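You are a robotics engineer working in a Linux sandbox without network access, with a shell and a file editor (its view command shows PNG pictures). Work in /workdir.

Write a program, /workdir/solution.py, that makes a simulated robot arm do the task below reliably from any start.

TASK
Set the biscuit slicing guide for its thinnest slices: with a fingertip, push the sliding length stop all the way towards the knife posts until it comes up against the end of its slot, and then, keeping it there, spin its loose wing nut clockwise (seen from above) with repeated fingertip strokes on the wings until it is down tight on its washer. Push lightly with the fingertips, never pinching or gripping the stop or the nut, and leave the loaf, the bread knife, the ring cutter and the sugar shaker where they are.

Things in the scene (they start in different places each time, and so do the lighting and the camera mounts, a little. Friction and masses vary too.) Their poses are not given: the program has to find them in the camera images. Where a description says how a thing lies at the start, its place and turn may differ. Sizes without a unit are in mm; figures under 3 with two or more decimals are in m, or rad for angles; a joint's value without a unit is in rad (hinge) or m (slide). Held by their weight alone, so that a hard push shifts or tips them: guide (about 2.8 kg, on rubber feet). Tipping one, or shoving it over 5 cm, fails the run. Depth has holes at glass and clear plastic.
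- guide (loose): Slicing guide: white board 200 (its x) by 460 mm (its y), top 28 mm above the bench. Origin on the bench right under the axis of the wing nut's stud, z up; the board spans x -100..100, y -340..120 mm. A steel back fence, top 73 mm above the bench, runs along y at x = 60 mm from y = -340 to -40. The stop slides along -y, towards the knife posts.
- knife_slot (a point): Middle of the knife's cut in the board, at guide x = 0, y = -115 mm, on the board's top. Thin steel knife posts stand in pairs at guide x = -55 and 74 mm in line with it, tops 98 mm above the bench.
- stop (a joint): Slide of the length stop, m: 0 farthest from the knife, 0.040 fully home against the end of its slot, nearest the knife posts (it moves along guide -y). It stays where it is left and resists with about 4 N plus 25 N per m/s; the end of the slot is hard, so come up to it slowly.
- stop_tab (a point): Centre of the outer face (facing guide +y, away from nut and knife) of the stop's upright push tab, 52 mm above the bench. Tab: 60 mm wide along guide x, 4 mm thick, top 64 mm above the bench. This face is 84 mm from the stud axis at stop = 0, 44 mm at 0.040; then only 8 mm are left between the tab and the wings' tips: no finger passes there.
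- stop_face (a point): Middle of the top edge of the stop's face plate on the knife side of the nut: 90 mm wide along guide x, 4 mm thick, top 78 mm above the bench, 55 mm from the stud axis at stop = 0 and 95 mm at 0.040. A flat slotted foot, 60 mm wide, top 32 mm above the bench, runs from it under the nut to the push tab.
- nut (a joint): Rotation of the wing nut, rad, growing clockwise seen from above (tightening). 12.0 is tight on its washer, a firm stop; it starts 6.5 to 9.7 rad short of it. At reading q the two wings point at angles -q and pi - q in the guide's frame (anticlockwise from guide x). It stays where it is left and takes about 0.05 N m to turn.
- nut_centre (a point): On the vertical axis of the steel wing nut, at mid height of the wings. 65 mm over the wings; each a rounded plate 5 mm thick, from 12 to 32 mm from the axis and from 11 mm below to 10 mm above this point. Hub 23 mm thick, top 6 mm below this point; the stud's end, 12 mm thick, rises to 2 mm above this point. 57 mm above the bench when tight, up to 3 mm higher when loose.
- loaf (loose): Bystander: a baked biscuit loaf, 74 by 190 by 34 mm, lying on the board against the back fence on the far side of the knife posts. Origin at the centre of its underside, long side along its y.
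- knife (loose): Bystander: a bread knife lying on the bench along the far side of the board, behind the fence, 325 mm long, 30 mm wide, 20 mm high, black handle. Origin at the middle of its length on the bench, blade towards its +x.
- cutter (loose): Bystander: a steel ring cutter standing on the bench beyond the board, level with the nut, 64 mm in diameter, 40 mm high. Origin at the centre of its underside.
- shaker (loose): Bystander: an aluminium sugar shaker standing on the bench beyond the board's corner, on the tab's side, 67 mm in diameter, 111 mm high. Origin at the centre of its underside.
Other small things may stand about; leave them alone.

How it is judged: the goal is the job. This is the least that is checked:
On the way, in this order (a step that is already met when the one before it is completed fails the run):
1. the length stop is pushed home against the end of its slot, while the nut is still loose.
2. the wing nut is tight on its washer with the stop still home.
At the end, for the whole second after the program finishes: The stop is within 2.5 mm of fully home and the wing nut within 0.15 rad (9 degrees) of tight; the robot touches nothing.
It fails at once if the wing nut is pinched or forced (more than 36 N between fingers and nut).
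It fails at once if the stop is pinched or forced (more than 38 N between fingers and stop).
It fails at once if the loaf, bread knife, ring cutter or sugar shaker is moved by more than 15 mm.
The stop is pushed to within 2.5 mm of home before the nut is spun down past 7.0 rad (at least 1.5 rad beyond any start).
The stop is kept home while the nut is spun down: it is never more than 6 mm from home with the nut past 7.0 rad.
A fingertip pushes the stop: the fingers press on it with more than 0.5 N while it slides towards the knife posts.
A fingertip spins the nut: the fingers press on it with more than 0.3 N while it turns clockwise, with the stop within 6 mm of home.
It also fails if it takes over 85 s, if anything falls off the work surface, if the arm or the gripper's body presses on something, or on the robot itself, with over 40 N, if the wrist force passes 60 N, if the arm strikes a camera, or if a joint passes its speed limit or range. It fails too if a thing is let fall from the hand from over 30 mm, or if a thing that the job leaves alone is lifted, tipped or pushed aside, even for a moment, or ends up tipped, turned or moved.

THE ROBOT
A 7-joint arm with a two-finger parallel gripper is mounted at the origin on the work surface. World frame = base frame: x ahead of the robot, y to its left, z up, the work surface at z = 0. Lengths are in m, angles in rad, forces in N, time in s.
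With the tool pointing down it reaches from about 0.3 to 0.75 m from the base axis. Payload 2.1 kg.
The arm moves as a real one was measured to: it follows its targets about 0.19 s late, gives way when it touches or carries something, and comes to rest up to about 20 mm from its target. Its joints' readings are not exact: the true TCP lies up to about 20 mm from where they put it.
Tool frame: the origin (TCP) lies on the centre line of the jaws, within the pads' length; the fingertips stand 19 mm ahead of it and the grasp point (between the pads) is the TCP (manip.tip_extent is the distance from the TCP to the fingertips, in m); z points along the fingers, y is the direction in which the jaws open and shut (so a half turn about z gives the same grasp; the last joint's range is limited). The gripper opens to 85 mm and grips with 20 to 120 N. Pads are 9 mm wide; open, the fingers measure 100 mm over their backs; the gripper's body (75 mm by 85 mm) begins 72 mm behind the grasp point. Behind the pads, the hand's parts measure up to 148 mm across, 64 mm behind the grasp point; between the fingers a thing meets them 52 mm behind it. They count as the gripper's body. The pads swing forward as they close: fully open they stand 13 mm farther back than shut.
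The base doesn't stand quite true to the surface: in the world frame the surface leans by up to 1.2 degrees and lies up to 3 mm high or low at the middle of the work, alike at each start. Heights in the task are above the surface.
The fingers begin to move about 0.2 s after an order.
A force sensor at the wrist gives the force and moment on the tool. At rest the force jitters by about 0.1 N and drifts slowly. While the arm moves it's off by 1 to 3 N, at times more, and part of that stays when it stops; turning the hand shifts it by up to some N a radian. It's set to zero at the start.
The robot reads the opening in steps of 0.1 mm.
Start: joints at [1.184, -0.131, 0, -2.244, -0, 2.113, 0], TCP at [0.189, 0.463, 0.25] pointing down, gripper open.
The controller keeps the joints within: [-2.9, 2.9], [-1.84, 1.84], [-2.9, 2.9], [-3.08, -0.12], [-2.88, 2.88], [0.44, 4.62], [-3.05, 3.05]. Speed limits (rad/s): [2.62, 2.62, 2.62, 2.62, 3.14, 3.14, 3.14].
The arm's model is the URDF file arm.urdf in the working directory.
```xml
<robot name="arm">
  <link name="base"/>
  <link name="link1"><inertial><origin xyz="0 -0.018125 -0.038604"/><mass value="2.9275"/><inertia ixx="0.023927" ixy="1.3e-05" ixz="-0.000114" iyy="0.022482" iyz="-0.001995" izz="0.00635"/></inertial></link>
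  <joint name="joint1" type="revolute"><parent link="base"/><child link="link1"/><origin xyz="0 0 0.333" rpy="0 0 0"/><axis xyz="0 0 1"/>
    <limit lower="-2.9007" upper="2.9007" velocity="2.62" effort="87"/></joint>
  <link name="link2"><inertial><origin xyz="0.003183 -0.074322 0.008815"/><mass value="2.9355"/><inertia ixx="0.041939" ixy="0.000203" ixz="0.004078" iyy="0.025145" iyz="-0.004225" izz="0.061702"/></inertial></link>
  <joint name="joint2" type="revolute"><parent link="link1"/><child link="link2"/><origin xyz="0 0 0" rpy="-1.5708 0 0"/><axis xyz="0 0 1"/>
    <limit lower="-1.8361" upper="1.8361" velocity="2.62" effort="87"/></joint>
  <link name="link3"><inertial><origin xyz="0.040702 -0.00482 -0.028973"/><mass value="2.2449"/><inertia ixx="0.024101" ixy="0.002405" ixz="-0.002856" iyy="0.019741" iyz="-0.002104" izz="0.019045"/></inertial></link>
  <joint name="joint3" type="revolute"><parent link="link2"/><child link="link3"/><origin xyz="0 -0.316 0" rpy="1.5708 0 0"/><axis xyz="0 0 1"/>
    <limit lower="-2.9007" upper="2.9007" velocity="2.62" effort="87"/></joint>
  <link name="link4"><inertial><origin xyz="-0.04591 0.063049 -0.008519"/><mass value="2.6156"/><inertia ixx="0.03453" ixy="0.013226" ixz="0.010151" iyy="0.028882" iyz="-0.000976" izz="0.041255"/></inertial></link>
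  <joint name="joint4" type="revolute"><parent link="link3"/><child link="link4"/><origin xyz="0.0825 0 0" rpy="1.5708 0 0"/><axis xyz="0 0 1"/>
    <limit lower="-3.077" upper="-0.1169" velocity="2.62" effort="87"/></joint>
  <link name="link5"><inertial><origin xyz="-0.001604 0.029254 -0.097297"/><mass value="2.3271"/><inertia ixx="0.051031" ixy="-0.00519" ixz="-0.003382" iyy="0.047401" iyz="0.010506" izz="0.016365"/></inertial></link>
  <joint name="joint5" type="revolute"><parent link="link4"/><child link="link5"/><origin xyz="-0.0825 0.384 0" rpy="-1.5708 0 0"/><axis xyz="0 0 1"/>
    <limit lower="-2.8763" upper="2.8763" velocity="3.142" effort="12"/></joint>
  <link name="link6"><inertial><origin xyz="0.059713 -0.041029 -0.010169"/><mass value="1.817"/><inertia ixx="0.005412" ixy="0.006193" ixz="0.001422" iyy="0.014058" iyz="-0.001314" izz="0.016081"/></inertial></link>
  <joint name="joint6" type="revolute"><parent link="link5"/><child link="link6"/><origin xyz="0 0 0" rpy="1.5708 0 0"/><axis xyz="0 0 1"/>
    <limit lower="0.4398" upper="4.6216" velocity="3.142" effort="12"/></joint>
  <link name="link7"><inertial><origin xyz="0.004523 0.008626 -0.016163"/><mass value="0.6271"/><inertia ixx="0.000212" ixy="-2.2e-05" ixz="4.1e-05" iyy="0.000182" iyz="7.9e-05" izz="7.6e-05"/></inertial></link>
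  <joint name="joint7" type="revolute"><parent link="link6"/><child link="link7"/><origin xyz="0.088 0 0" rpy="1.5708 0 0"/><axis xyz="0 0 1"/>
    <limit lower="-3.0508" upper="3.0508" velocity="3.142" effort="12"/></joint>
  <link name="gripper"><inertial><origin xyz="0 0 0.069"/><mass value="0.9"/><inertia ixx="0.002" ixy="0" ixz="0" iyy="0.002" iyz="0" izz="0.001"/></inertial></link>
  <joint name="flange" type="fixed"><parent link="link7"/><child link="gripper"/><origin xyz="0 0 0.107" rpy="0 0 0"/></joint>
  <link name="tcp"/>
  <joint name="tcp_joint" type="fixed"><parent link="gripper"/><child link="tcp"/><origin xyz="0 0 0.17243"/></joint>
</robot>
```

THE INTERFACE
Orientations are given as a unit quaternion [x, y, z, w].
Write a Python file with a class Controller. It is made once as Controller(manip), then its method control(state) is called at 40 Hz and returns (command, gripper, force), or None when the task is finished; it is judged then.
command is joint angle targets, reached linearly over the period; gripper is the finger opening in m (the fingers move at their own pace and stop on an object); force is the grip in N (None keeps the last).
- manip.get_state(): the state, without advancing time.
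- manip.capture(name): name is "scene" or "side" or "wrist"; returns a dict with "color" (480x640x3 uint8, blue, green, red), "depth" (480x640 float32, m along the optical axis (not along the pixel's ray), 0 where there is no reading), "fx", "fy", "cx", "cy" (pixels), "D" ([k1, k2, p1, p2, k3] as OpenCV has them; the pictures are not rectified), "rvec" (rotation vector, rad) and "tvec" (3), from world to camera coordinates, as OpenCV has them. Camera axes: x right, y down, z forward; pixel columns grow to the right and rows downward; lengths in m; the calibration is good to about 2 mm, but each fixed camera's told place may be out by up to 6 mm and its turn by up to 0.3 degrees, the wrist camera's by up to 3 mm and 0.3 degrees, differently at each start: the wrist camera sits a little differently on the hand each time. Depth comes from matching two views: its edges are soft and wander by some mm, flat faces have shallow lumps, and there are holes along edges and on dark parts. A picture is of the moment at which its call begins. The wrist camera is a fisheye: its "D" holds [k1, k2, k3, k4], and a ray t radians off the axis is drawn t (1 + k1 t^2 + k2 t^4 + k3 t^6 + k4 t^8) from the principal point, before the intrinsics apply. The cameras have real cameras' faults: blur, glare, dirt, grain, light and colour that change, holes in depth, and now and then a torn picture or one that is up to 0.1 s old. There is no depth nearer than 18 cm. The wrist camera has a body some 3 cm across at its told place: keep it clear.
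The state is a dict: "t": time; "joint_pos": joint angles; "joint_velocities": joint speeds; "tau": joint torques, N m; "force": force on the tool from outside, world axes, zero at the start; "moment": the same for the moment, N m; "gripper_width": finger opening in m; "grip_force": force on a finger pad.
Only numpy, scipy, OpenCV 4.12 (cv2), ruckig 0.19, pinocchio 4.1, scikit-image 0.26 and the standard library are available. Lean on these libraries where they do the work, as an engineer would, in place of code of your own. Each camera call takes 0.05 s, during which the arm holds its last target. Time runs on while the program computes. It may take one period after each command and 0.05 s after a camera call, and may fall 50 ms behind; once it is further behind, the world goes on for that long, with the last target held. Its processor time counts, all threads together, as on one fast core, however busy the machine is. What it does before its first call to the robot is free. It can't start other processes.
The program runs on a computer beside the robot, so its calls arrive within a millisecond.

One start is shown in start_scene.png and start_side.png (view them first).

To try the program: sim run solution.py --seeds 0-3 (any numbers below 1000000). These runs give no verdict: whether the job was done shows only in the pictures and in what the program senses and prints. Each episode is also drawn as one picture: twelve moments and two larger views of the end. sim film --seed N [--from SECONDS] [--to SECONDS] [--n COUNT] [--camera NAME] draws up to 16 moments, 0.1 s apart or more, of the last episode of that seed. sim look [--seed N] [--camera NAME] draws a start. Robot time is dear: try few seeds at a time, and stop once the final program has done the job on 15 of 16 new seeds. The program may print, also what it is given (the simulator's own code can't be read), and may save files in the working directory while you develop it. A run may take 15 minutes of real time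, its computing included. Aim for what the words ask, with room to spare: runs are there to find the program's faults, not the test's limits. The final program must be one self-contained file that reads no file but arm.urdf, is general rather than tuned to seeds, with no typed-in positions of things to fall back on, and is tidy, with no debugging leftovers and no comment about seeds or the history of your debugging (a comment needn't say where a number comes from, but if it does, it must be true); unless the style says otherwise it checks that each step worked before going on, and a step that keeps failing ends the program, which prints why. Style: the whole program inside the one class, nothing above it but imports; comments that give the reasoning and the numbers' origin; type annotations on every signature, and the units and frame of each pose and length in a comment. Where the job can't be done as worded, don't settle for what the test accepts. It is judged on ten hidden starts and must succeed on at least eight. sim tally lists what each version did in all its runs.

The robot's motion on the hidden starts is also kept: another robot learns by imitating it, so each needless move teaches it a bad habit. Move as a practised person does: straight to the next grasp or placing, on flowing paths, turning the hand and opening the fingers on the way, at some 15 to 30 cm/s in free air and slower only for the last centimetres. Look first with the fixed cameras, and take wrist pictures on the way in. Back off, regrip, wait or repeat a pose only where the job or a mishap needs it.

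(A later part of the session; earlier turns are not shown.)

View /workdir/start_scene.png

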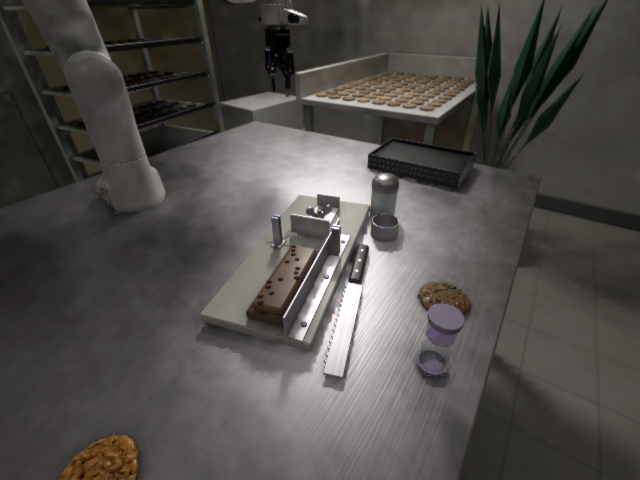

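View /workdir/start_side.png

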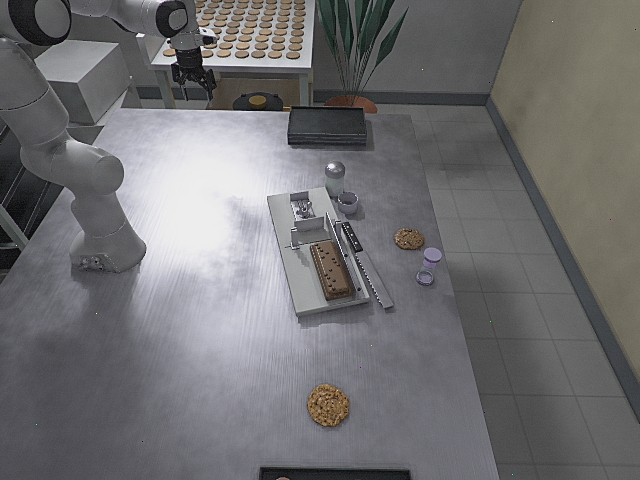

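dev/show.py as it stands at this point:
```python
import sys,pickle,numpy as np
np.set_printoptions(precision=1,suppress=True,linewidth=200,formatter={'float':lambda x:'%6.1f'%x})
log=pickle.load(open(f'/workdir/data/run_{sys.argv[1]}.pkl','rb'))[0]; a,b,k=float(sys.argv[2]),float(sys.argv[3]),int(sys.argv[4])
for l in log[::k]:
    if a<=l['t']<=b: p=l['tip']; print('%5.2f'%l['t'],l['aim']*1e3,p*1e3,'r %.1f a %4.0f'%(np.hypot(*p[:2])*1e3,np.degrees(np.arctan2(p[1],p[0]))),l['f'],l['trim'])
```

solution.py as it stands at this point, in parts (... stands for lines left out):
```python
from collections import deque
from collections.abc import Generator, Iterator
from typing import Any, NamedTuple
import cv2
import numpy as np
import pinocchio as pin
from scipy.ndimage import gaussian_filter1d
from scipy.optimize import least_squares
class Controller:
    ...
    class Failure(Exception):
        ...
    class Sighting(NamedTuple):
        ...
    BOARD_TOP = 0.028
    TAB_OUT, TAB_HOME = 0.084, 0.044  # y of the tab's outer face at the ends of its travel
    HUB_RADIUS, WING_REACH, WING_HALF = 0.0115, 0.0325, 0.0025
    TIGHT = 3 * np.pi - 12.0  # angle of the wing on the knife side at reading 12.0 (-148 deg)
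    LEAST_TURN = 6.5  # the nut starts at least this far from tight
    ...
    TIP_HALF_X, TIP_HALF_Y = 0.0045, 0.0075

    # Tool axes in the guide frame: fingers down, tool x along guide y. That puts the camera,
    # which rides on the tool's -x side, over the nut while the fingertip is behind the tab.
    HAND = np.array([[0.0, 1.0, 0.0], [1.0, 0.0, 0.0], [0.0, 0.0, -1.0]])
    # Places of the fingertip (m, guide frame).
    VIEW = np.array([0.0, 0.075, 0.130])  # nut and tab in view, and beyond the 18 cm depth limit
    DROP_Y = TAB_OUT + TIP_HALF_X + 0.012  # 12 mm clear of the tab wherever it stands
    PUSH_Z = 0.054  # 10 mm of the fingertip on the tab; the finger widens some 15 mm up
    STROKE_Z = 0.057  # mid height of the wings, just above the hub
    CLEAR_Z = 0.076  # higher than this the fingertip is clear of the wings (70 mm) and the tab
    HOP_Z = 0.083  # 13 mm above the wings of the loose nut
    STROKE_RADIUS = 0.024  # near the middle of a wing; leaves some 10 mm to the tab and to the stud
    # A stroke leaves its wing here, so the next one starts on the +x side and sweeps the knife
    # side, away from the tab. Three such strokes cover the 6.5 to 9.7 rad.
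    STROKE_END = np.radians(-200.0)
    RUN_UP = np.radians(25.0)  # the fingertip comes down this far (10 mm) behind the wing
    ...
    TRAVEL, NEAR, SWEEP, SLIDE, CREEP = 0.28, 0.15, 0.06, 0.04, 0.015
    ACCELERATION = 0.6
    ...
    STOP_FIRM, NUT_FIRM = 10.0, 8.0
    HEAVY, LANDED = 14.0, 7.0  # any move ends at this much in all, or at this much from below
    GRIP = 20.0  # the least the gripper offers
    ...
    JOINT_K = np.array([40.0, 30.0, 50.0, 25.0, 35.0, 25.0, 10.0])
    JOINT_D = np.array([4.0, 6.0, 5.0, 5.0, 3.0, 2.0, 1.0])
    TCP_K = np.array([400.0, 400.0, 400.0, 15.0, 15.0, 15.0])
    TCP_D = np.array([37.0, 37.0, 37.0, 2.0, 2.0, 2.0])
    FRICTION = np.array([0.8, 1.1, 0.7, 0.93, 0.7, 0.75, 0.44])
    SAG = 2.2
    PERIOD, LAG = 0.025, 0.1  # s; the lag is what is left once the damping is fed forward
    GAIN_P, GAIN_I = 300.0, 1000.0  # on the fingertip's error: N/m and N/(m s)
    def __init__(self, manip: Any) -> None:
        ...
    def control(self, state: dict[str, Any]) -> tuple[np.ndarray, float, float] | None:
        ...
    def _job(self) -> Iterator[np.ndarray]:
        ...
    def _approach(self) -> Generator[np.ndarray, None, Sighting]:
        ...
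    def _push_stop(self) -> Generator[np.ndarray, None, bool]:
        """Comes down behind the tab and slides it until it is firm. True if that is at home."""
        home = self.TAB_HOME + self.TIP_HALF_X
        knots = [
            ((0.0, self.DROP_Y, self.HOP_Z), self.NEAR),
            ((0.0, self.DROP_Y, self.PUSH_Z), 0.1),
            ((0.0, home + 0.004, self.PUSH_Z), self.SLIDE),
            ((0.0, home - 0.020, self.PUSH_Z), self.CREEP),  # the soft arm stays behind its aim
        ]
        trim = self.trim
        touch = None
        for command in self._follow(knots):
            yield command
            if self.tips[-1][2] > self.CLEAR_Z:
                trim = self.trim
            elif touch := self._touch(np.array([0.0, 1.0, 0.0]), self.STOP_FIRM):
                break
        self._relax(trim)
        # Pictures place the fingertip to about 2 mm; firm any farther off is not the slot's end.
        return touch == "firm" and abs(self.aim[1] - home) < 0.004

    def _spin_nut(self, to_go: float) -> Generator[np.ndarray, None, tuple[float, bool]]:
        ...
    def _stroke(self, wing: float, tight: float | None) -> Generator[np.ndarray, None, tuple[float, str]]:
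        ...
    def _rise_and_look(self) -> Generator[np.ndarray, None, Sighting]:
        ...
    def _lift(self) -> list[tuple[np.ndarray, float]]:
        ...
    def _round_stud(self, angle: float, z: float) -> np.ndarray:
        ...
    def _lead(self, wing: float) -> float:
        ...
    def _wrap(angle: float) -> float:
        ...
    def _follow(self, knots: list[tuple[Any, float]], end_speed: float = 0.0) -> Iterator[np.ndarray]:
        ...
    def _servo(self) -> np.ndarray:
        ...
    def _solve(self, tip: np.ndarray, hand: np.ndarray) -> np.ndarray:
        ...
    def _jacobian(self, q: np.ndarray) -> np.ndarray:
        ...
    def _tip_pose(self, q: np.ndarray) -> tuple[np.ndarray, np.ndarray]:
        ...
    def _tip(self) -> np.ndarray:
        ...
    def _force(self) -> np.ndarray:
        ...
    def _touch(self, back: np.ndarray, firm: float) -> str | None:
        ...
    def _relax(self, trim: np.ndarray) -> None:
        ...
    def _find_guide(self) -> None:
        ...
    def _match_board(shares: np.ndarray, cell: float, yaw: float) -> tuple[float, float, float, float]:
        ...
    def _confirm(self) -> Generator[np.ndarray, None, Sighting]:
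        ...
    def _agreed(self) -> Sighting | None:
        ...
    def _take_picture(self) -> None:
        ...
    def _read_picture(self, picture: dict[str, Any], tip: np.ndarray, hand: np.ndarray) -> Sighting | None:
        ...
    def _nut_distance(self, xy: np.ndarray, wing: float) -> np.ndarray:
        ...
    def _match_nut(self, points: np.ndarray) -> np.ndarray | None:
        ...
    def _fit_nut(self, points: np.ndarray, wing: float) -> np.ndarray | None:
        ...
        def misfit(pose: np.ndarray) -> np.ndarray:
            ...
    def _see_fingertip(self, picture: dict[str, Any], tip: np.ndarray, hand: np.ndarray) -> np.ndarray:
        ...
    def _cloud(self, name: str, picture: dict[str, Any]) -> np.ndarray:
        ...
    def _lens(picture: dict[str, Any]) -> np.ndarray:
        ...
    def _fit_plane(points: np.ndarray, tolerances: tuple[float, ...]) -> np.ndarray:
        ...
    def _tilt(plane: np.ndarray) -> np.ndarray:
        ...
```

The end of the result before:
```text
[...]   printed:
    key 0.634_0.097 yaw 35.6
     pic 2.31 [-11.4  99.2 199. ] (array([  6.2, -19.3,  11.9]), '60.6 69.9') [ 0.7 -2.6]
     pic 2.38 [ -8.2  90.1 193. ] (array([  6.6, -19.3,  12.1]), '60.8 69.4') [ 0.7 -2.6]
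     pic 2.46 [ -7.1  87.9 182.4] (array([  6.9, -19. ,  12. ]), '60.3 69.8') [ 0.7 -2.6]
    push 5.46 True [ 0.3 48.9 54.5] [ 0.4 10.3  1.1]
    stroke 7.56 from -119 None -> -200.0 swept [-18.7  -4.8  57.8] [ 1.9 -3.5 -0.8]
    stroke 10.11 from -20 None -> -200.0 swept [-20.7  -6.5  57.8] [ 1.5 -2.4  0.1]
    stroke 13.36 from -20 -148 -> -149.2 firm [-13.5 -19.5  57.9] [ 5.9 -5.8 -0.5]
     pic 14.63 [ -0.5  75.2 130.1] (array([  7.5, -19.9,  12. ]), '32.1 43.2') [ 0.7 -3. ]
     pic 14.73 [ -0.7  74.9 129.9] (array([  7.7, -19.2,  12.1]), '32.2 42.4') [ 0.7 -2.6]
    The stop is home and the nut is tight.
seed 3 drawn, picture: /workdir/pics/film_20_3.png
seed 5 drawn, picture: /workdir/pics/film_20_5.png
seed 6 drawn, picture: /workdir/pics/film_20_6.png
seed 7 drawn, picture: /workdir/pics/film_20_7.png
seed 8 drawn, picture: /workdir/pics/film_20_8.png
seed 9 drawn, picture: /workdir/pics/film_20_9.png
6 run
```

```bash
cd /workdir; cat > dev/stats.py <<'E'
import sys,pickle,glob,numpy as np,os
np.set_printoptions(precision=1,suppress=True,linewidth=200)
fs=sorted(glob.glob('data/run_*'),key=os.path.getmtime)[-int(sys.argv[1]):]
for f in fs:
    log=pickle.load(open(f,'rb'))[0]; P=np.array([l['tip'] for l in log])*1e3; F=np.array([l['f'] for l in log]); r=np.hypot(P[:,0],P[:,1]); a=np.arctan2(P[:,1],P[:,0])
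    low=(P[:,2]<72)&(r<40); idx=np.flatnonzero(low); segs=np.split(idx,np.flatnonzero(np.diff(idx)>1)+1)
    push=-F[:,0]*np.sin(a)+F[:,1]*np.cos(a); out=[]
    for s in segs:
        k=s[np.argmax(push[s]>2.5)]
        out.append('r %.0f-%.0f z%.0f med %.1f max %.1f'%(r[s].min(),r[s].max(),P[s,2].min(),np.median(push[s][P[s,2]<60]),push[s].max()))
    t=(P[:,2]<66)&(r>40)
    print(f[9:-4],'tab z %.1f-%.1f fz %.1f slide %.1f'%(P[t,2].min(),np.median(P[t,2]),F[:,2][P[:,2]<76].max(),np.median(F[t&(P[:,1]<68)&(P[:,1]>57)&(P[:,2]<57),1])),' | '.join(out))
E
python dev/stats.py 6; python dev/show.py 0.634_0.097 6.3 10.3 3
```

```text
0.425_0.099 tab z 52.9-53.3 fz 1.2 slide 5.5 r 22-25 z55 med 2.9 max 4.4 | r 21-26 z55 med 3.2 max 4.6 | r 21-26 z55 med 3.3 max 9.0
0.416_0.183 tab z 52.9-53.7 fz 1.5 slide 4.8 r 21-25 z55 med 3.2 max 4.5 | r 20-27 z55 med 3.3 max 5.5 | r 20-27 z55 med 3.6 max 8.7
0.489_0.212 tab z 53.4-53.9 fz 1.4 slide 5.3 r 20-24 z54 med 3.4 max 4.7 | r 22-26 z55 med 3.3 max 4.8 | r 22-26 z55 med 3.6 max 8.9
0.512_0.097 tab z 53.4-54.4 fz 2.6 slide 6.2 r 20-25 z55 med 2.9 max 4.3 | r 21-27 z55 med 3.3 max 4.6 | r 21-27 z55 med 3.5 max 9.2
0.497_0.032 tab z 53.7-54.6 fz 2.0 slide 5.3 r 21-25 z56 med 2.9 max 4.5 | r 22-26 z55 med 2.9 max 4.8 | r 22-26 z55 med 3.5 max 9.0
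0.634_0.097 tab z 53.1-54.5 fz 1.7 slide 6.6 r 19-26 z55 med 2.6 max 3.8 | r 19-28 z55 med 2.8 max 5.4 | r 18-28 z55 med 3.0 max 8.7
 6.33 [   8.6  -14.1   83.0] [   6.8   -1.7   82.6] r 7.0 a  -14 [  -0.1    0.3   -0.1] [   0.0   -0.1    1.2]
 6.41 [   9.3  -19.5   82.1] [   9.1  -11.3   83.1] r 14.5 a  -51 [  -0.5   -0.1   -1.4] [  -0.0   -0.1    1.2]
 6.48 [   9.5  -21.6   79.0] [  10.7  -18.2   83.2] r 21.1 a  -59 [   0.3   -1.0    0.1] [  -0.1   -0.1    1.1]
 6.56 [   9.6  -22.0   72.4] [  11.1  -21.2   81.3] r 24.0 a  -62 [   1.2   -0.4    0.3] [  -0.3   -0.1    1.1]
 6.63 [   9.5  -22.0   64.9] [  10.3  -21.5   75.9] r 23.8 a  -64 [  -0.0    0.0    0.1] [  -0.3   -0.1    1.0]
 6.71 [   8.7  -22.3   59.5] [   9.7  -21.4   67.5] r 23.5 a  -66 [  -0.1    1.1   -0.5] [  -0.4   -0.2    1.0]
 6.78 [   5.7  -23.1   57.4] [   8.8  -21.4   59.5] r 23.1 a  -68 [  -0.4   -0.1   -1.4] [  -0.3   -0.2    1.0]
 6.86 [   1.3  -23.6   57.0] [   7.1  -22.3   55.6] r 23.4 a  -72 [   0.4    0.5   -1.3] [  -0.3   -0.3    1.2]
 6.93 [  -3.2  -23.5   57.0] [   3.9  -24.5   55.2] r 24.8 a  -81 [   0.1   -0.2   -0.8] [  -0.4   -0.2    1.3]
 7.01 [  -7.6  -22.4   57.0] [  -0.5  -25.7   56.3] r 25.7 a  -91 [  -0.6    0.2    0.2] [  -0.5   -0.1    1.4]
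 7.08 [ -11.7  -20.6   57.0] [  -4.1  -25.7   57.5] r 26.0 a  -99 [   1.7   -1.1   -1.4] [  -0.6    0.1    1.4]
 7.16 [ -15.3  -18.0   57.0] [  -6.5  -24.3   57.9] r 25.1 a -105 [   2.3   -1.7   -2.6] [  -0.8    0.3    1.4]
 7.23 [ -18.5  -14.8   57.0] [  -9.5  -22.0   57.4] r 23.9 a -113 [   2.3   -1.6   -0.3] [  -1.2    0.5    1.3]
 7.31 [ -20.9  -11.0   57.0] [ -12.1  -18.4   57.5] r 22.0 a -123 [   1.4   -2.4   -0.6] [  -1.6    0.7    1.3]
 7.38 [ -22.7   -6.9   57.0] [ -14.8  -14.0   57.4] r 20.3 a -137 [   2.1   -3.0   -0.6] [  -2.0    0.9    1.2]
 7.46 [ -23.7   -2.7   57.0] [ -16.6   -9.5   57.4] r 19.2 a -150 [   2.3   -2.4   -0.1] [  -2.4    1.0    1.2]
 7.53 [ -24.0   -1.2   57.0] [ -18.3   -5.7   57.7] r 19.1 a -163 [   1.7   -3.4   -0.8] [  -2.8    1.1    1.2]
 7.61 [ -23.9   -2.1   58.4] [ -19.5   -4.2   58.0] r 20.0 a -168 [   2.4   -2.7   -0.5] [  -0.6    0.1    1.0]
 7.68 [ -23.8   -3.9   63.0] [ -21.3   -4.7   58.3] r 21.9 a -167 [  -0.5   -0.2    0.4] [  -0.9    0.3    0.9]
 7.76 [ -23.8   -4.2   71.3] [ -24.0   -5.2   60.1] r 24.5 a -168 [  -0.7    0.2   -0.7] [  -1.0    0.5    0.9]
 7.83 [ -23.6   -4.1   78.4] [ -24.4   -5.4   66.2] r 25.0 a -168 [   0.2   -1.1   -2.0] [  -0.9    0.6    1.1]
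 7.91 [ -21.8   -3.5   81.9] [ -23.8   -4.7   75.0] r 24.2 a -169 [  -0.7    0.4   -1.3] [  -0.9    0.6    1.2]
 7.98 [ -17.1   -1.9   82.9] [ -22.3   -3.7   81.6] r 22.6 a -171 [  -0.4   -0.3    0.6] [  -0.9    0.7    1.2]
 8.06 [  -9.0    0.9   83.0] [ -19.1   -1.2   84.2] r 19.1 a -177 [  -0.5   -0.8    0.6] [  -0.9    0.6    1.1]
 8.13 [   1.5    4.5   83.0] [ -13.0    2.8   84.3] r 13.3 a  168 [  -0.6   -0.5    0.3] [  -0.9    0.4    1.0]
 8.21 [  11.0    7.7   83.0] [  -3.6    7.2   83.7] r 8.0 a  116 [  -0.4   -0.8   -0.1] [  -0.8    0.1    0.9]
 8.28 [  17.4    9.9   82.6] [   7.5   10.6   83.1] r 13.0 a   55 [   1.0   -0.8   -0.0] [  -0.7   -0.2    0.9]
 8.36 [  20.4   10.9   80.5] [  16.6   11.8   82.7] r 20.3 a   35 [   1.0    0.1   -0.2] [  -0.7   -0.4    0.9]
 8.43 [  21.2   11.2   75.1] [  21.5   11.3   81.4] r 24.3 a   28 [   0.4    0.1   -0.2] [  -0.8   -0.5    0.9]
 8.51 [  21.2   11.2   67.6] [  21.6   10.7   77.4] r 24.1 a   26 [   0.1   -0.1    1.6] [  -0.9   -0.5    0.9]
 8.58 [  21.4   10.8   61.0] [  20.8   10.2   70.0] r 23.1 a   26 [  -1.2   -0.0    1.4] [  -0.9   -0.4    0.9]
 8.66 [  22.1    8.8   57.9] [  19.8   10.4   61.7] r 22.4 a   28 [  -0.4    1.0   -0.9] [  -0.8   -0.3    1.0]
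 8.73 [  23.2    4.7   57.1] [  19.0   10.0   56.4] r 21.5 a   28 [  -0.8    1.0   -1.3] [  -0.7   -0.3    1.1]
 8.81 [  23.7    0.2   57.0] [  20.1    6.6   55.3] r 21.2 a   18 [  -0.7    1.4   -1.0] [  -0.4   -0.4    1.3]
 8.88 [  23.3   -4.3   57.0] [  21.3    1.8   56.3] r 21.4 a    5 [  -0.8    2.1   -1.5] [  -0.3   -0.4    1.4]
 8.96 [  22.0   -8.6   57.0] [  20.7   -0.6   56.2] r 20.7 a   -2 [  -0.5    3.8   -2.0] [  -0.1   -0.5    1.4]
 9.03 [  20.0  -12.6   57.0] [  20.1   -2.5   55.9] r 20.2 a   -7 [  -1.6    4.6   -0.9] [   0.1   -0.8    1.5]
 9.11 [  17.3  -16.2   57.0] [  19.0   -4.7   56.0] r 19.6 a  -14 [  -2.0    5.3   -1.1] [   0.3   -1.2    1.6]
 9.18 [  13.9  -19.1   57.0] [  17.6   -7.9   56.1] r 19.3 a  -24 [  -0.1    5.9   -0.6] [   0.4   -1.8    1.7]
 9.26 [  10.0  -21.4   57.0] [  16.9  -12.8   56.8] r 21.2 a  -37 [   0.9    4.5   -0.2] [   0.3   -2.2    1.7]
 9.33 [   5.8  -22.9   57.0] [  15.1  -18.6   57.7] r 23.9 a  -51 [   1.1    3.2   -1.5] [   0.1   -2.5    1.7]
 9.41 [   1.4  -23.6   57.0] [  11.2  -23.6   58.2] r 26.1 a  -65 [   1.7    2.9   -1.0] [  -0.2   -2.5    1.6]
 9.48 [  -3.1  -23.5   57.0] [   6.3  -26.9   58.2] r 27.6 a  -77 [   1.2    1.8   -0.5] [  -0.5   -2.3    1.5]
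 9.56 [  -7.5  -22.4   57.0] [   1.9  -27.8   58.1] r 27.9 a  -86 [   2.0    1.1   -0.6] [  -0.8   -2.0    1.4]
 9.63 [ -11.6  -20.6   57.0] [  -1.7  -26.8   58.1] r 26.8 a  -94 [   1.8    1.2    0.0] [  -1.1   -1.7    1.3]
 9.71 [ -15.3  -18.1   57.0] [  -5.1  -24.9   58.1] r 25.4 a -102 [   2.3   -1.1   -0.3] [  -1.4   -1.4    1.2]
 9.78 [ -18.4  -14.8   57.0] [  -8.9  -22.6   57.9] r 24.3 a -112 [   2.6   -0.8    0.5] [  -1.8   -1.1    1.2]
 9.86 [ -20.9  -11.1   57.0] [ -12.3  -19.6   57.9] r 23.1 a -122 [   2.7   -1.6    0.3] [  -2.2   -0.9    1.1]
 9.93 [ -22.6   -6.9   57.0] [ -15.2  -15.8   57.8] r 21.9 a -134 [   2.5   -2.1    0.6] [  -2.6   -0.6    1.0]
10.01 [ -23.7   -2.8   57.0] [ -17.8  -11.7   57.8] r 21.3 a -147 [   2.5   -1.8   -0.1] [  -2.9   -0.3    1.0]
10.08 [ -24.0   -1.2   57.0] [ -20.1   -7.6   57.8] r 21.5 a -159 [   1.5   -2.4    0.1] [  -3.2   -0.1    0.9]
10.16 [ -23.9   -2.1   58.4] [ -21.6   -5.4   57.9] r 22.2 a -166 [   2.3   -2.1    0.2] [  -1.1   -0.2    0.9]
10.23 [ -23.8   -3.9   63.0] [ -22.5   -5.8   58.4] r 23.2 a -166 [   0.6   -0.8    0.2] [  -1.3    0.1    0.8]
```

```bash
cd /workdir; python - <<'E'
s=open('solution.py').read()
def rep(a,b):
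    global s
    assert s.count(a)==1,a
    s=s.replace(a,b)
rep('''        home = self.TAB_HOME + self.TIP_HALF_X
''','''        home = self.TAB_HOME + self.TAB_GAP
''')
rep('''    DROP_Y = TAB_OUT + TIP_HALF_X + 0.012  # 12 mm clear of the tab wherever it stands
''','''    TAB_GAP = 0.006  # from the tab to the middle of the fingertip on it (5 to 7 mm by touch)
    DROP_Y = TAB_OUT + TAB_GAP + 0.011  # 11 mm clear of the tab wherever it stands
''')
open('solution.py','w').write(s)
E
cat > dev/stress.py <<'E'
import sys,pickle,glob,numpy as np,time; sys.path.insert(0,'.')
from solution import Controller
np.set_printoptions(precision=1,suppress=True,linewidth=200)
class M:
    tip_extent=.019
    def get_state(s): return dict(joint_pos=np.zeros(7))
rng=np.random.default_rng(0)
for f in sorted(glob.glob('data/run_*')):
    log,pics,axes,o0=pickle.load(open(f,'rb')); C=Controller(M()); C.axes=axes; o=log[-1]['o']; out=[]; none=0; T=[]
    for p,tip,hand,_ in pics:
        C.origin_seen=o; ref=C._read_picture(p,tip,hand)
        for k in range(12):
            a=rng.uniform(0,6.3); C.origin_seen=o+[.035*np.cos(a),.035*np.sin(a),rng.uniform(-.02,.02)]; t=time.process_time(); r=C._read_picture(p,tip,hand); T.append(time.process_time()-t)
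            if r is None: none+=1
            else: out.append(np.abs(np.r_[(r.origin-ref.origin)*1e3,np.degrees(C._wrap(r.wing-ref.wing)),(r.tab-ref.tab)*1e3]))
    print(f,'none',none,'of',len(T),'worst',np.max(out,0),'t %.3f'%max(T))
E
OMP_NUM_THREADS=1 python dev/stress.py
cat solution.py dev/wrap.py > dev/faulty.py; cat >> dev/faulty.py <<'E'
_W=Controller
class Controller(_W):
    LEAST_TURN=3.3
    n=0; k=0
    def _touch(s,back,firm):
        p=s.tips[-1]
        if s.n==0 and p[1]<.062: s.n=1; return "amiss"
        if s.n==1 and p[1]<-.015 and p[0]<-.014: s.n=2; return "firm"
        return super()._touch(back,firm)
E
sim run dev/faulty.py --seeds 10
```

```text
data/run_0.416_0.183.pkl none 0 of 60 worst [0. 0. 0. 0. 0.] t 0.016
data/run_0.425_0.099.pkl none 0 of 60 worst [0.1 0.  0.  0.1 0. ] t 0.017
data/run_0.461_0.066.pkl none 0 of 84 worst [0.  0.  0.  0.1 0. ] t 0.015
data/run_0.489_0.212.pkl none 0 of 60 worst [0.2 0.7 0.  0.2 0.7] t 0.014
data/run_0.497_0.032.pkl none 0 of 60 worst [0.1 0.1 0.  0.  0.1] t 0.014
data/run_0.512_0.097.pkl none 0 of 60 worst [0.1 0.3 0.  0.1 0.3] t 0.013
data/run_0.537_-0.013.pkl none 0 of 84 worst [0.3 0.2 0.  0.9 0.2] t 0.013
data/run_0.567_0.053.pkl none 0 of 84 worst [0.2 0.1 0.  0.1 0.2] t 0.014
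data/run_0.621_0.219.pkl none 0 of 84 worst [0.  0.1 0.  0.1 0. ] t 0.015
data/run_0.634_0.097.pkl none 0 of 60 worst [0.1 0.2 0.  0.1 0.2] t 0.014
seed 10: ran (22.36 s, 0.08 s of it while the program computed)
  peaks (forces smoothed over 0.04 s; joint_speed as a share of its limit): {'wrist_N': 11.21, 'joint_speed': 0.34}
  printed:
    key 0.679_0.029 yaw -22.4
     pic 2.73 [-30.6  77.  196.5] (array([20.3, -8.2,  5.2]), '23.1 72.6') [1.6 0.9]
     pic 2.81 [-21.2  75.6 190.8] (array([20. , -8.5,  5.3]), '23.6 72.7') [1.6 0.9]
     pic 2.88 [-18.4  76.6 182.6] (array([20.6, -8.4,  5.4]), '23.0 73.3') [1.6 0.9]
    push 5.01 False [ 1.5 61.9 54.2] [-0.8  5.5  0.1]
     pic 5.83 [  2.1  76.8 130.2] (array([20. , -9.2,  5.6]), '23.0 51.8') [1.6 0.9]
     pic 5.93 [  2.1  76.7 130.2] (array([19.6, -9.4,  5.8]), '22.7 51.9') [1.6 0.9]
    push 8.91 True [ 0.8 50.1 53.6] [ 0.  10.1 -1.4]
    stroke 11.46 from 23 None -> -154.0 firm [-15.3 -17.7  56.6] [ 2.5 -1.4  0.3]
     pic 12.76 [  1.4  76.3 130.7] (array([19.9, -9.5,  5.7]), '8.2 43.5') [1.6 0.9]
     pic 12.86 [  1.6  76.  130.6] (array([20.3, -9.4,  5.7]), '7.5 43.3') [1.6 0.9]
    stroke 16.56 from 8 -148 -> -200.0 swept [-23.3  -6.   56.6] [ 2.7 -3.3  0.4]
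    stroke 19.61 from -20 -148 -> -147.2 firm [-13.  -20.6  56.7] [ 6.6 -4.5 -0.9]
     pic 20.91 [  1.   76.7 130.4] (array([20.3, -9.7,  5.8]), '32.2 43.1') [1.6 0.9]
     pic 21.01 [  1.6  76.  130.4] (array([19.8, -9.5,  5.8]), '31.9 43.4') [1.6 0.9]
    The stop is home and the nut is tight.
seed 10 drawn, picture: /workdir/pics/film_21_10.png
1 run
```

```bash
cd /workdir; sed -n 1,345p solution.py; awk 'length>120{print FILENAME": "FNR": "length}' solution.py
```

```text
from collections import deque
from collections.abc import Generator, Iterator
from typing import Any, NamedTuple

import cv2
import numpy as np
import pinocchio as pin
from scipy.ndimage import gaussian_filter1d
from scipy.optimize import least_squares


class Controller:
    """Pushes the guide's length stop home, then strokes its wing nut tight.

    The fingers stay shut and serve as one fingertip, so nothing can be pinched. The fixed
    cameras find the guide, wrist pictures on the way in find the nut, and both hard stops
    are found by feel. The job is a generator that yields one joint command per period.

    Units are m, rad, s and N. "World" is the base frame as the joint readings give it. "Guide"
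    is the task's guide frame: origin on the bench under the stud, knife towards -y, z up.
    Angles round the stud are anticlockwise from guide x, so tightening makes them smaller.
    """

    class Failure(Exception):
        """A step that keeps failing; the message says why."""

    class Sighting(NamedTuple):
        """What the wrist camera shows."""

        origin: np.ndarray  # the guide's origin, m, world
        wing: float  # angle of either wing, rad, guide
        tab: float  # y of the tab's outer face, m, guide

    # From the task's description (m or rad, guide frame).
    BOARD_TOP = 0.028
    TAB_OUT, TAB_HOME = 0.084, 0.044  # y of the tab's outer face at the ends of its travel
    HUB_RADIUS, WING_REACH, WING_HALF = 0.0115, 0.0325, 0.0025
    TIGHT = 3 * np.pi - 12.0  # angle of the wing on the knife side at reading 12.0 (-148 deg)
    LEAST_TURN = 6.5  # the nut starts at least this far from tight
    # Half sizes of the shut fingertips (m): 9 mm pads along tool x, (100 - 85) mm along tool y.
    TIP_HALF_X, TIP_HALF_Y = 0.0045, 0.0075

    # Tool axes in the guide frame: fingers down, tool x along guide y. That puts the camera,
    # which rides on the tool's -x side, over the nut while the fingertip is behind the tab.
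    HAND = np.array([[0.0, 1.0, 0.0], [1.0, 0.0, 0.0], [0.0, 0.0, -1.0]])
    # Places of the fingertip (m, guide frame).
    VIEW = np.array([0.0, 0.075, 0.130])  # nut and tab in view, and beyond the 18 cm depth limit
    TAB_GAP = 0.006  # from the tab to the middle of the fingertip on it (5 to 7 mm by touch)
    DROP_Y = TAB_OUT + TAB_GAP + 0.011  # 11 mm clear of the tab wherever it stands
    PUSH_Z = 0.054  # 10 mm of the fingertip on the tab; the finger widens some 15 mm up
    STROKE_Z = 0.057  # mid height of the wings, just above the hub
    CLEAR_Z = 0.076  # higher than this the fingertip is clear of the wings (70 mm) and the tab
    HOP_Z = 0.083  # 13 mm above the wings of the loose nut
    STROKE_RADIUS = 0.024  # near the middle of a wing; leaves some 10 mm to the tab and to the stud
    # A stroke leaves its wing here, so the next one starts on the +x side and sweeps the knife
    # side, away from the tab. Three such strokes cover the 6.5 to 9.7 rad.
    STROKE_END = np.radians(-200.0)
    RUN_UP = np.radians(25.0)  # the fingertip comes down this far (10 mm) behind the wing

    # Speeds (m/s) and acceleration (m/s^2). At the creep a hard stop loads up by some 20 N/s.
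    TRAVEL, NEAR, SWEEP, SLIDE, CREEP = 0.28, 0.15, 0.06, 0.04, 0.015
    ACCELERATION = 0.6
    # Forces (N) that mean "up against something": well above the stop's 4 N and the nut's
    # 0.05 N m / 24 mm = 2.1 N plus the sensor's error, and far below the 36 N allowed.
    STOP_FIRM, NUT_FIRM = 10.0, 8.0
    HEAVY, LANDED = 14.0, 7.0  # any move ends at this much in all, or at this much from below
    GRIP = 20.0  # the least the gripper offers

    # The arm's servo, fitted to its logged joint torques: springs and dampers on the joints
    # (N m/rad, N m s/rad) and on the TCP (N/m and N m/rad, N s/m and N m s/rad), dry joint
    # friction (N m) and an uncarried weight (N).
    JOINT_K = np.array([40.0, 30.0, 50.0, 25.0, 35.0, 25.0, 10.0])
    JOINT_D = np.array([4.0, 6.0, 5.0, 5.0, 3.0, 2.0, 1.0])
    TCP_K = np.array([400.0, 400.0, 400.0, 15.0, 15.0, 15.0])
    TCP_D = np.array([37.0, 37.0, 37.0, 2.0, 2.0, 2.0])
    FRICTION = np.array([0.8, 1.1, 0.7, 0.93, 0.7, 0.75, 0.44])
    SAG = 2.2
    PERIOD, LAG = 0.025, 0.1  # s; the lag is what is left once the damping is fed forward
    GAIN_P, GAIN_I = 300.0, 1000.0  # on the fingertip's error: N/m and N/(m s)

    def __init__(self, manip: Any) -> None:
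        self.manip = manip
        self.model = pin.buildModelFromUrdf("arm.urdf")
        self.data = self.model.createData()
        self.tcp = self.model.getFrameId("tcp")
        self.tip_extent: float = manip.tip_extent
        self.rays: dict[str, np.ndarray] = {}
        self.sightings: list[Controller.Sighting] = []
        self.state: dict[str, Any] = manip.get_state()

        self.axes = np.eye(3)  # the guide's axes, world
        # The guide's origin (m, world): as last seen, partly smoothed, and as the paths use it.
        self.origin_seen = self.origin_midway = self.origin = np.zeros(3)
        self.aim = np.zeros(3)  # the fingertip's point on its path, m, guide
        self.speed = 0.0  # speed along the path, m/s
        self.turn = np.zeros(3)  # rotation vector (rad, world) from the working pose to the hand

        self.q_aim = np.array(self.state["joint_pos"])  # joints that put the fingertip there
        self.q_rate = np.zeros(7)
        self.step = self.PERIOD  # time since the last command, s
        self.trail: deque[np.ndarray] = deque(maxlen=12)  # recent [time, aim in the world]
        self.trim = np.zeros(3)  # integral of the fingertip's error as a force, N, world
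        self.forces: deque[np.ndarray] = deque(maxlen=3)  # the latest readings, N, world
        self.tips: deque[np.ndarray] = deque(maxlen=8)  # the fingertip's last 0.2 s, m, guide
        self.free_forces = deque([np.zeros(3)], maxlen=60)  # the latest out of contact, N, world
        self.job = self._job()

    def control(self, state: dict[str, Any]) -> tuple[np.ndarray, float, float] | None:
        # Camera calls make some periods longer; paths keep to the clock.
        self.step = float(np.clip(state["t"] - self.state["t"], self.PERIOD, 4 * self.PERIOD))
        self.state = state
        self.forces.append(np.array(state["force"]))
        self.tips.append(self._tip())
        if self.tips[-1][2] > self.CLEAR_Z:
            self.free_forces.append(self.forces[-1])
        try:
            return next(self.job), 0.0, self.GRIP
        except StopIteration:
            return None
        except self.Failure as why:
            print(f"Giving up: {why}")
            return None

    # ------------------------------------------------------------------ the job

    def _job(self) -> Iterator[np.ndarray]:
        self._find_guide()
        seen = yield from self._approach()

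        for _ in range(3):
            if (yield from self._push_stop()):
                break
            seen = yield from self._rise_and_look()
            if seen.tab < self.TAB_HOME + 0.0015:
                break
        else:
            raise self.Failure("the stop does not go home")

        # The wings show the turn to go only up to half turns. Take the least that is possible
        # (0.08 rad allowed for the picture); if it is more, the nut just keeps turning.
        least = self.LEAST_TURN - 0.08
        to_go = least + (seen.wing - self.TIGHT - least) % np.pi
        for _ in range(4):
            to_go, firm = yield from self._spin_nut(to_go)
            seen = yield from self._rise_and_look()
            if seen.tab > self.TAB_HOME + 0.0025:
                raise self.Failure(f"the stop is {1e3 * (seen.tab - self.TAB_HOME):.0f} mm from home")
            to_go += self._wrap(seen.wing - self.TIGHT - to_go)
            if firm and abs(to_go) < 0.12:
                print("The stop is home and the nut is tight.")
                return
            if to_go < -0.3:
                to_go += np.pi
        raise self.Failure("the nut does not come tight")

    def _approach(self) -> Generator[np.ndarray, None, Sighting]:
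        """Swings over to the tab in one curve, taking wrist pictures on the way down."""
        start, hand = self._tip_pose(self.q_aim)
        self.aim = self.axes.T @ (start - self.origin)
        whole_turn = pin.log3(hand @ (self.axes @ self.HAND).T)
        # A cubic Bezier curve that keeps its height, far above the 111 mm shaker, until it is
        # over the board, and then comes down heading for the place behind the tab.
        end = self.VIEW + [0.0, 0.010, 0.0]
        corners = [self.aim, end + [0.0, -0.02, 0.11], end + [0.0, -0.02, 0.08], end]
        u = np.linspace(0.0, 1.0, 60)[:, None]
        curve = sum(w * u**i * (1 - u) ** (3 - i) * corners[i] for i, w in enumerate((1, 3, 3, 1)))
        whole_way = np.linalg.norm(self.aim - end)
        knots = [(p, self.TRAVEL if np.linalg.norm(p - end) > 0.09 else self.NEAR) for p in curve[1:]]

        self.turn = whole_turn
        for command in self._follow(knots, end_speed=self.NEAR):
            yield command
            left = np.linalg.norm(self.aim - end)
            share = np.clip((left - 0.1) / (whole_way - 0.1), 0.0, 1.0)
            self.turn = whole_turn * share**2 * (3 - 2 * share)
            if left < 0.065 and (len(self.sightings) < 3 or self._agreed() is None):
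                self._take_picture()
        return (yield from self._confirm())

    def _push_stop(self) -> Generator[np.ndarray, None, bool]:
        """Comes down behind the tab and slides it until it is firm. True if that is at home."""
        home = self.TAB_HOME + self.TAB_GAP
        knots = [
            ((0.0, self.DROP_Y, self.HOP_Z), self.NEAR),
            ((0.0, self.DROP_Y, self.PUSH_Z), 0.1),
            ((0.0, home + 0.004, self.PUSH_Z), self.SLIDE),
            ((0.0, home - 0.020, self.PUSH_Z), self.CREEP),  # the soft arm stays behind its aim
        ]
        trim = self.trim
        touch = None
        for command in self._follow(knots):
            yield command
            if self.tips[-1][2] > self.CLEAR_Z:
                trim = self.trim
            elif touch := self._touch(np.array([0.0, 1.0, 0.0]), self.STOP_FIRM):
                break
        self._relax(trim)
        # Pictures place the fingertip to about 2 mm; firm any farther off is not the slot's end.
        return touch == "firm" and abs(self.aim[1] - home) < 0.004

    def _spin_nut(self, to_go: float) -> Generator[np.ndarray, None, tuple[float, bool]]:
        """Strokes the wings until something is firm or a stroke goes amiss.

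        Takes and returns the turn (rad) reckoned to be left, and says if a wing ended firm.
        """
        for _ in range(5):
            # Of the two wings, take the one that gives a stroke of 60 to 240 degrees.
            shortest = np.radians(60.0)
            wing = self.STROKE_END + shortest + (self.TIGHT + to_go - self.STROKE_END - shortest) % np.pi
            may_tighten = wing - to_go > self.STROKE_END
            reached, outcome = yield from self._stroke(wing, wing - to_go if may_tighten else None)
            to_go -= wing - reached
            if outcome != "swept":
                return to_go, outcome == "firm"
            if may_tighten:
                to_go += np.pi
        return to_go, False

    def _stroke(self, wing: float, tight: float | None) -> Generator[np.ndarray, None, tuple[float, str]]:
        """Hops behind the wing at angle `wing` and sweeps it clockwise (rad, guide).

        Creeps round the angle `tight`, if given. Returns the wing's new angle and the outcome:
        "swept" to the end, "firm" against the wing, or "amiss".
        """
        first = wing + self._lead(wing) + self.RUN_UP
        last = self.STROKE_END + self._lead(self.STROKE_END)
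        knots = self._lift() + [(self._round_stud(first, self.HOP_Z), self.NEAR)]
        knots.append((self._round_stud(first, self.STROKE_Z), 0.1))
        for angle in np.linspace(first, last, 60)[1:]:
            # From 6 mm before the tight angle until the arm would be loaded well past NUT_FIRM.
            creep = tight is not None and -0.7 < angle - tight - self._lead(tight) < 0.25
            knots.append((self._round_stud(angle, self.STROKE_Z), self.CREEP if creep else self.SWEEP))

        trim = self.trim
        finger = first  # the fingertip's measured angle round the stud, rad
        hopped = False
        pushes: list[float] = []  # the wing's push back on the fingertip, N
        for command in self._follow(knots):
            yield command
            x, y, z = self.tips[-1]
            if z > self.CLEAR_Z:
                hopped, trim = True, self.trim
            elif hopped:
                finger += self._wrap(np.arctan2(y, x) - finger)
                back = np.array([-np.sin(finger), np.cos(finger), 0.0])
                if touch := self._touch(back, self.NUT_FIRM):
                    self._relax(trim)
                    return min(wing, finger - self._lead(finger - self._lead(finger))), touch
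                if finger < first - self.RUN_UP:
                    pushes.append(self._force() @ back)
        self.trim = trim
        # A wing that was carried along pushed back with about 2 N all the way.
        return self.STROKE_END, "swept" if pushes and np.median(pushes) > 0.6 else "amiss"

    def _rise_and_look(self) -> Generator[np.ndarray, None, Sighting]:
        """Withdraws the hand to where it sees the nut and the tab."""
        self.sightings = []
        yield from self._follow(self._lift() + [(self.VIEW, self.NEAR)])
        return (yield from self._confirm())

    def _lift(self) -> list[tuple[np.ndarray, float]]:
        """Knots that ease 3 mm off whatever is being pushed and rise clear of nut and tab."""
        if self.aim[2] >= self.HOP_Z:
            return []
        x, y = self.aim[:2]
        radius = np.hypot(x, y)
        back = np.array([0.0, 1.0]) if y > self.TAB_HOME - 0.004 else np.array([-y, x]) / radius
        x, y = self.aim[:2] + 0.003 * back
        return [(np.array([x, y, self.aim[2] + 0.002]), self.SWEEP), (np.array([x, y, self.HOP_Z]), self.NEAR)]

    def _round_stud(self, angle: float, z: float) -> np.ndarray:
        """The point (m, guide) of the stroke's circle at this angle (rad) and height (m)."""
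        return np.array([self.STROKE_RADIUS * np.cos(angle), self.STROKE_RADIUS * np.sin(angle), z])

    def _lead(self, wing: float) -> float:
        """How far (rad) a wing at this angle is ahead of the middle of the fingertip on it."""
        gap = self.WING_HALF + self.TIP_HALF_Y * abs(np.sin(wing)) + self.TIP_HALF_X * abs(np.cos(wing))
        return float(np.arcsin(gap / self.STROKE_RADIUS))

    @staticmethod
    def _wrap(angle: float) -> float:
        """The angle (rad) less whole half turns, within a quarter turn of zero."""
        return (angle + np.pi / 2) % np.pi - np.pi / 2

    # ------------------------------------------------------------------ motion and touch

    def _follow(self, knots: list[tuple[Any, float]], end_speed: float = 0.0) -> Iterator[np.ndarray]:
        """Leads the fingertip on through knots: (point in m, guide; top speed to it in m/s)."""
        points = np.array([self.aim] + [point for point, _ in knots])
        marks = np.r_[0.0, np.cumsum(np.linalg.norm(np.diff(points, axis=0), axis=1))]
        along = np.linspace(0.0, marks[-1], int(marks[-1] / 0.0005) + 3)
        path = np.stack([np.interp(along, marks, axis) for axis in points.T], axis=1)
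        limit = np.array([speed for _, speed in knots])[np.searchsorted(marks[1:-1], along)]
        # Corners are rounded over 4 mm (8 samples); odd padding leaves the ends where they are.
        padded = np.pad(path, ((32, 32), (0, 0)), mode="reflect", reflect_type="odd")
        path = gaussian_filter1d(padded, 8.0, axis=0)[32:-32]
        steps = np.linalg.norm(np.diff(path, axis=0), axis=1) + 1e-9
        along = np.r_[0.0, np.cumsum(steps)]
        bend = np.gradient(np.gradient(path, along, axis=0), along, axis=0)
        # Squared speed: limited in bends, and by speeding up and slowing down along the path.
        square = np.minimum(limit**2, self.ACCELERATION / (np.linalg.norm(bend, axis=1) + 1e-6))
        square[0], square[-1] = self.speed**2, end_speed**2
        ramp = 2 * self.ACCELERATION * along
        square = np.minimum.accumulate(square - ramp) + ramp
        square = np.minimum.accumulate((square + ramp)[::-1])[::-1] - ramp
        speed = np.sqrt(np.maximum(square, 0.0))
        times = np.r_[0.0, np.cumsum(2 * steps / (speed[1:] + speed[:-1]))]

        clock = 0.0
        while clock < times[-1]:
            clock += self.step
            self.aim = np.array([np.interp(clock, times, axis) for axis in path.T])
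            self.speed = float(np.interp(clock, times, speed))
            yield self._servo()

    def _servo(self) -> np.ndarray:
        """The joint targets that make the soft, sticky arm keep its fingertip on the aim."""
        # Two lags in series blend a new sighting into the path within 0.6 s, without a jolt.
        share = 1.0 - np.exp(-self.step / 0.11)
        self.origin_midway = self.origin_midway + share * (self.origin_seen - self.origin_midway)
        self.origin = self.origin + share * (self.origin_midway - self.origin)
        goal = self.origin + self.axes @ self.aim
        q_aim = self._solve(goal, pin.exp3(self.turn) @ self.axes @ self.HAND)
        rate = (q_aim - self.q_aim) / self.step
        acceleration = np.clip((rate - self.q_rate) / self.step, -2.0, 2.0)
        self.q_aim, self.q_rate = q_aim, rate

        self.trail.append(np.r_[self.state["t"], goal])
        trail = np.array(self.trail).T
        due = np.array([np.interp(self.state["t"] - self.LAG, trail[0], axis) for axis in trail[1:]])
        error = due - self._tip_pose(self.state["joint_pos"])[0]
        self.trim = np.clip(self.trim + self.GAIN_I * self.step * error, -10.0, 10.0)
        force = self.GAIN_P * error + self.trim + [0.0, 0.0, self.SAG]

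        # The servo makes torque by stretching its springs, so the torque wanted for damping,
        # inertia, friction and the correction is asked for as an offset of the targets.
        jacobian = self._jacobian(q_aim)
        stiffness = np.diag(self.JOINT_K) + jacobian.T * self.TCP_K @ jacobian
        damping = np.diag(self.JOINT_D) + jacobian.T * self.TCP_D @ jacobian
        inertia = pin.crba(self.model, self.data, q_aim)
        torque = damping @ rate + inertia @ acceleration + self.FRICTION * np.tanh(rate / 0.015)
        torque += jacobian[:3].T @ force
        command = q_aim + np.linalg.solve(stiffness, torque)
        return np.clip(command, self.model.lowerPositionLimit + 0.05, self.model.upperPositionLimit - 0.05)

solution.py: 569: 122
```

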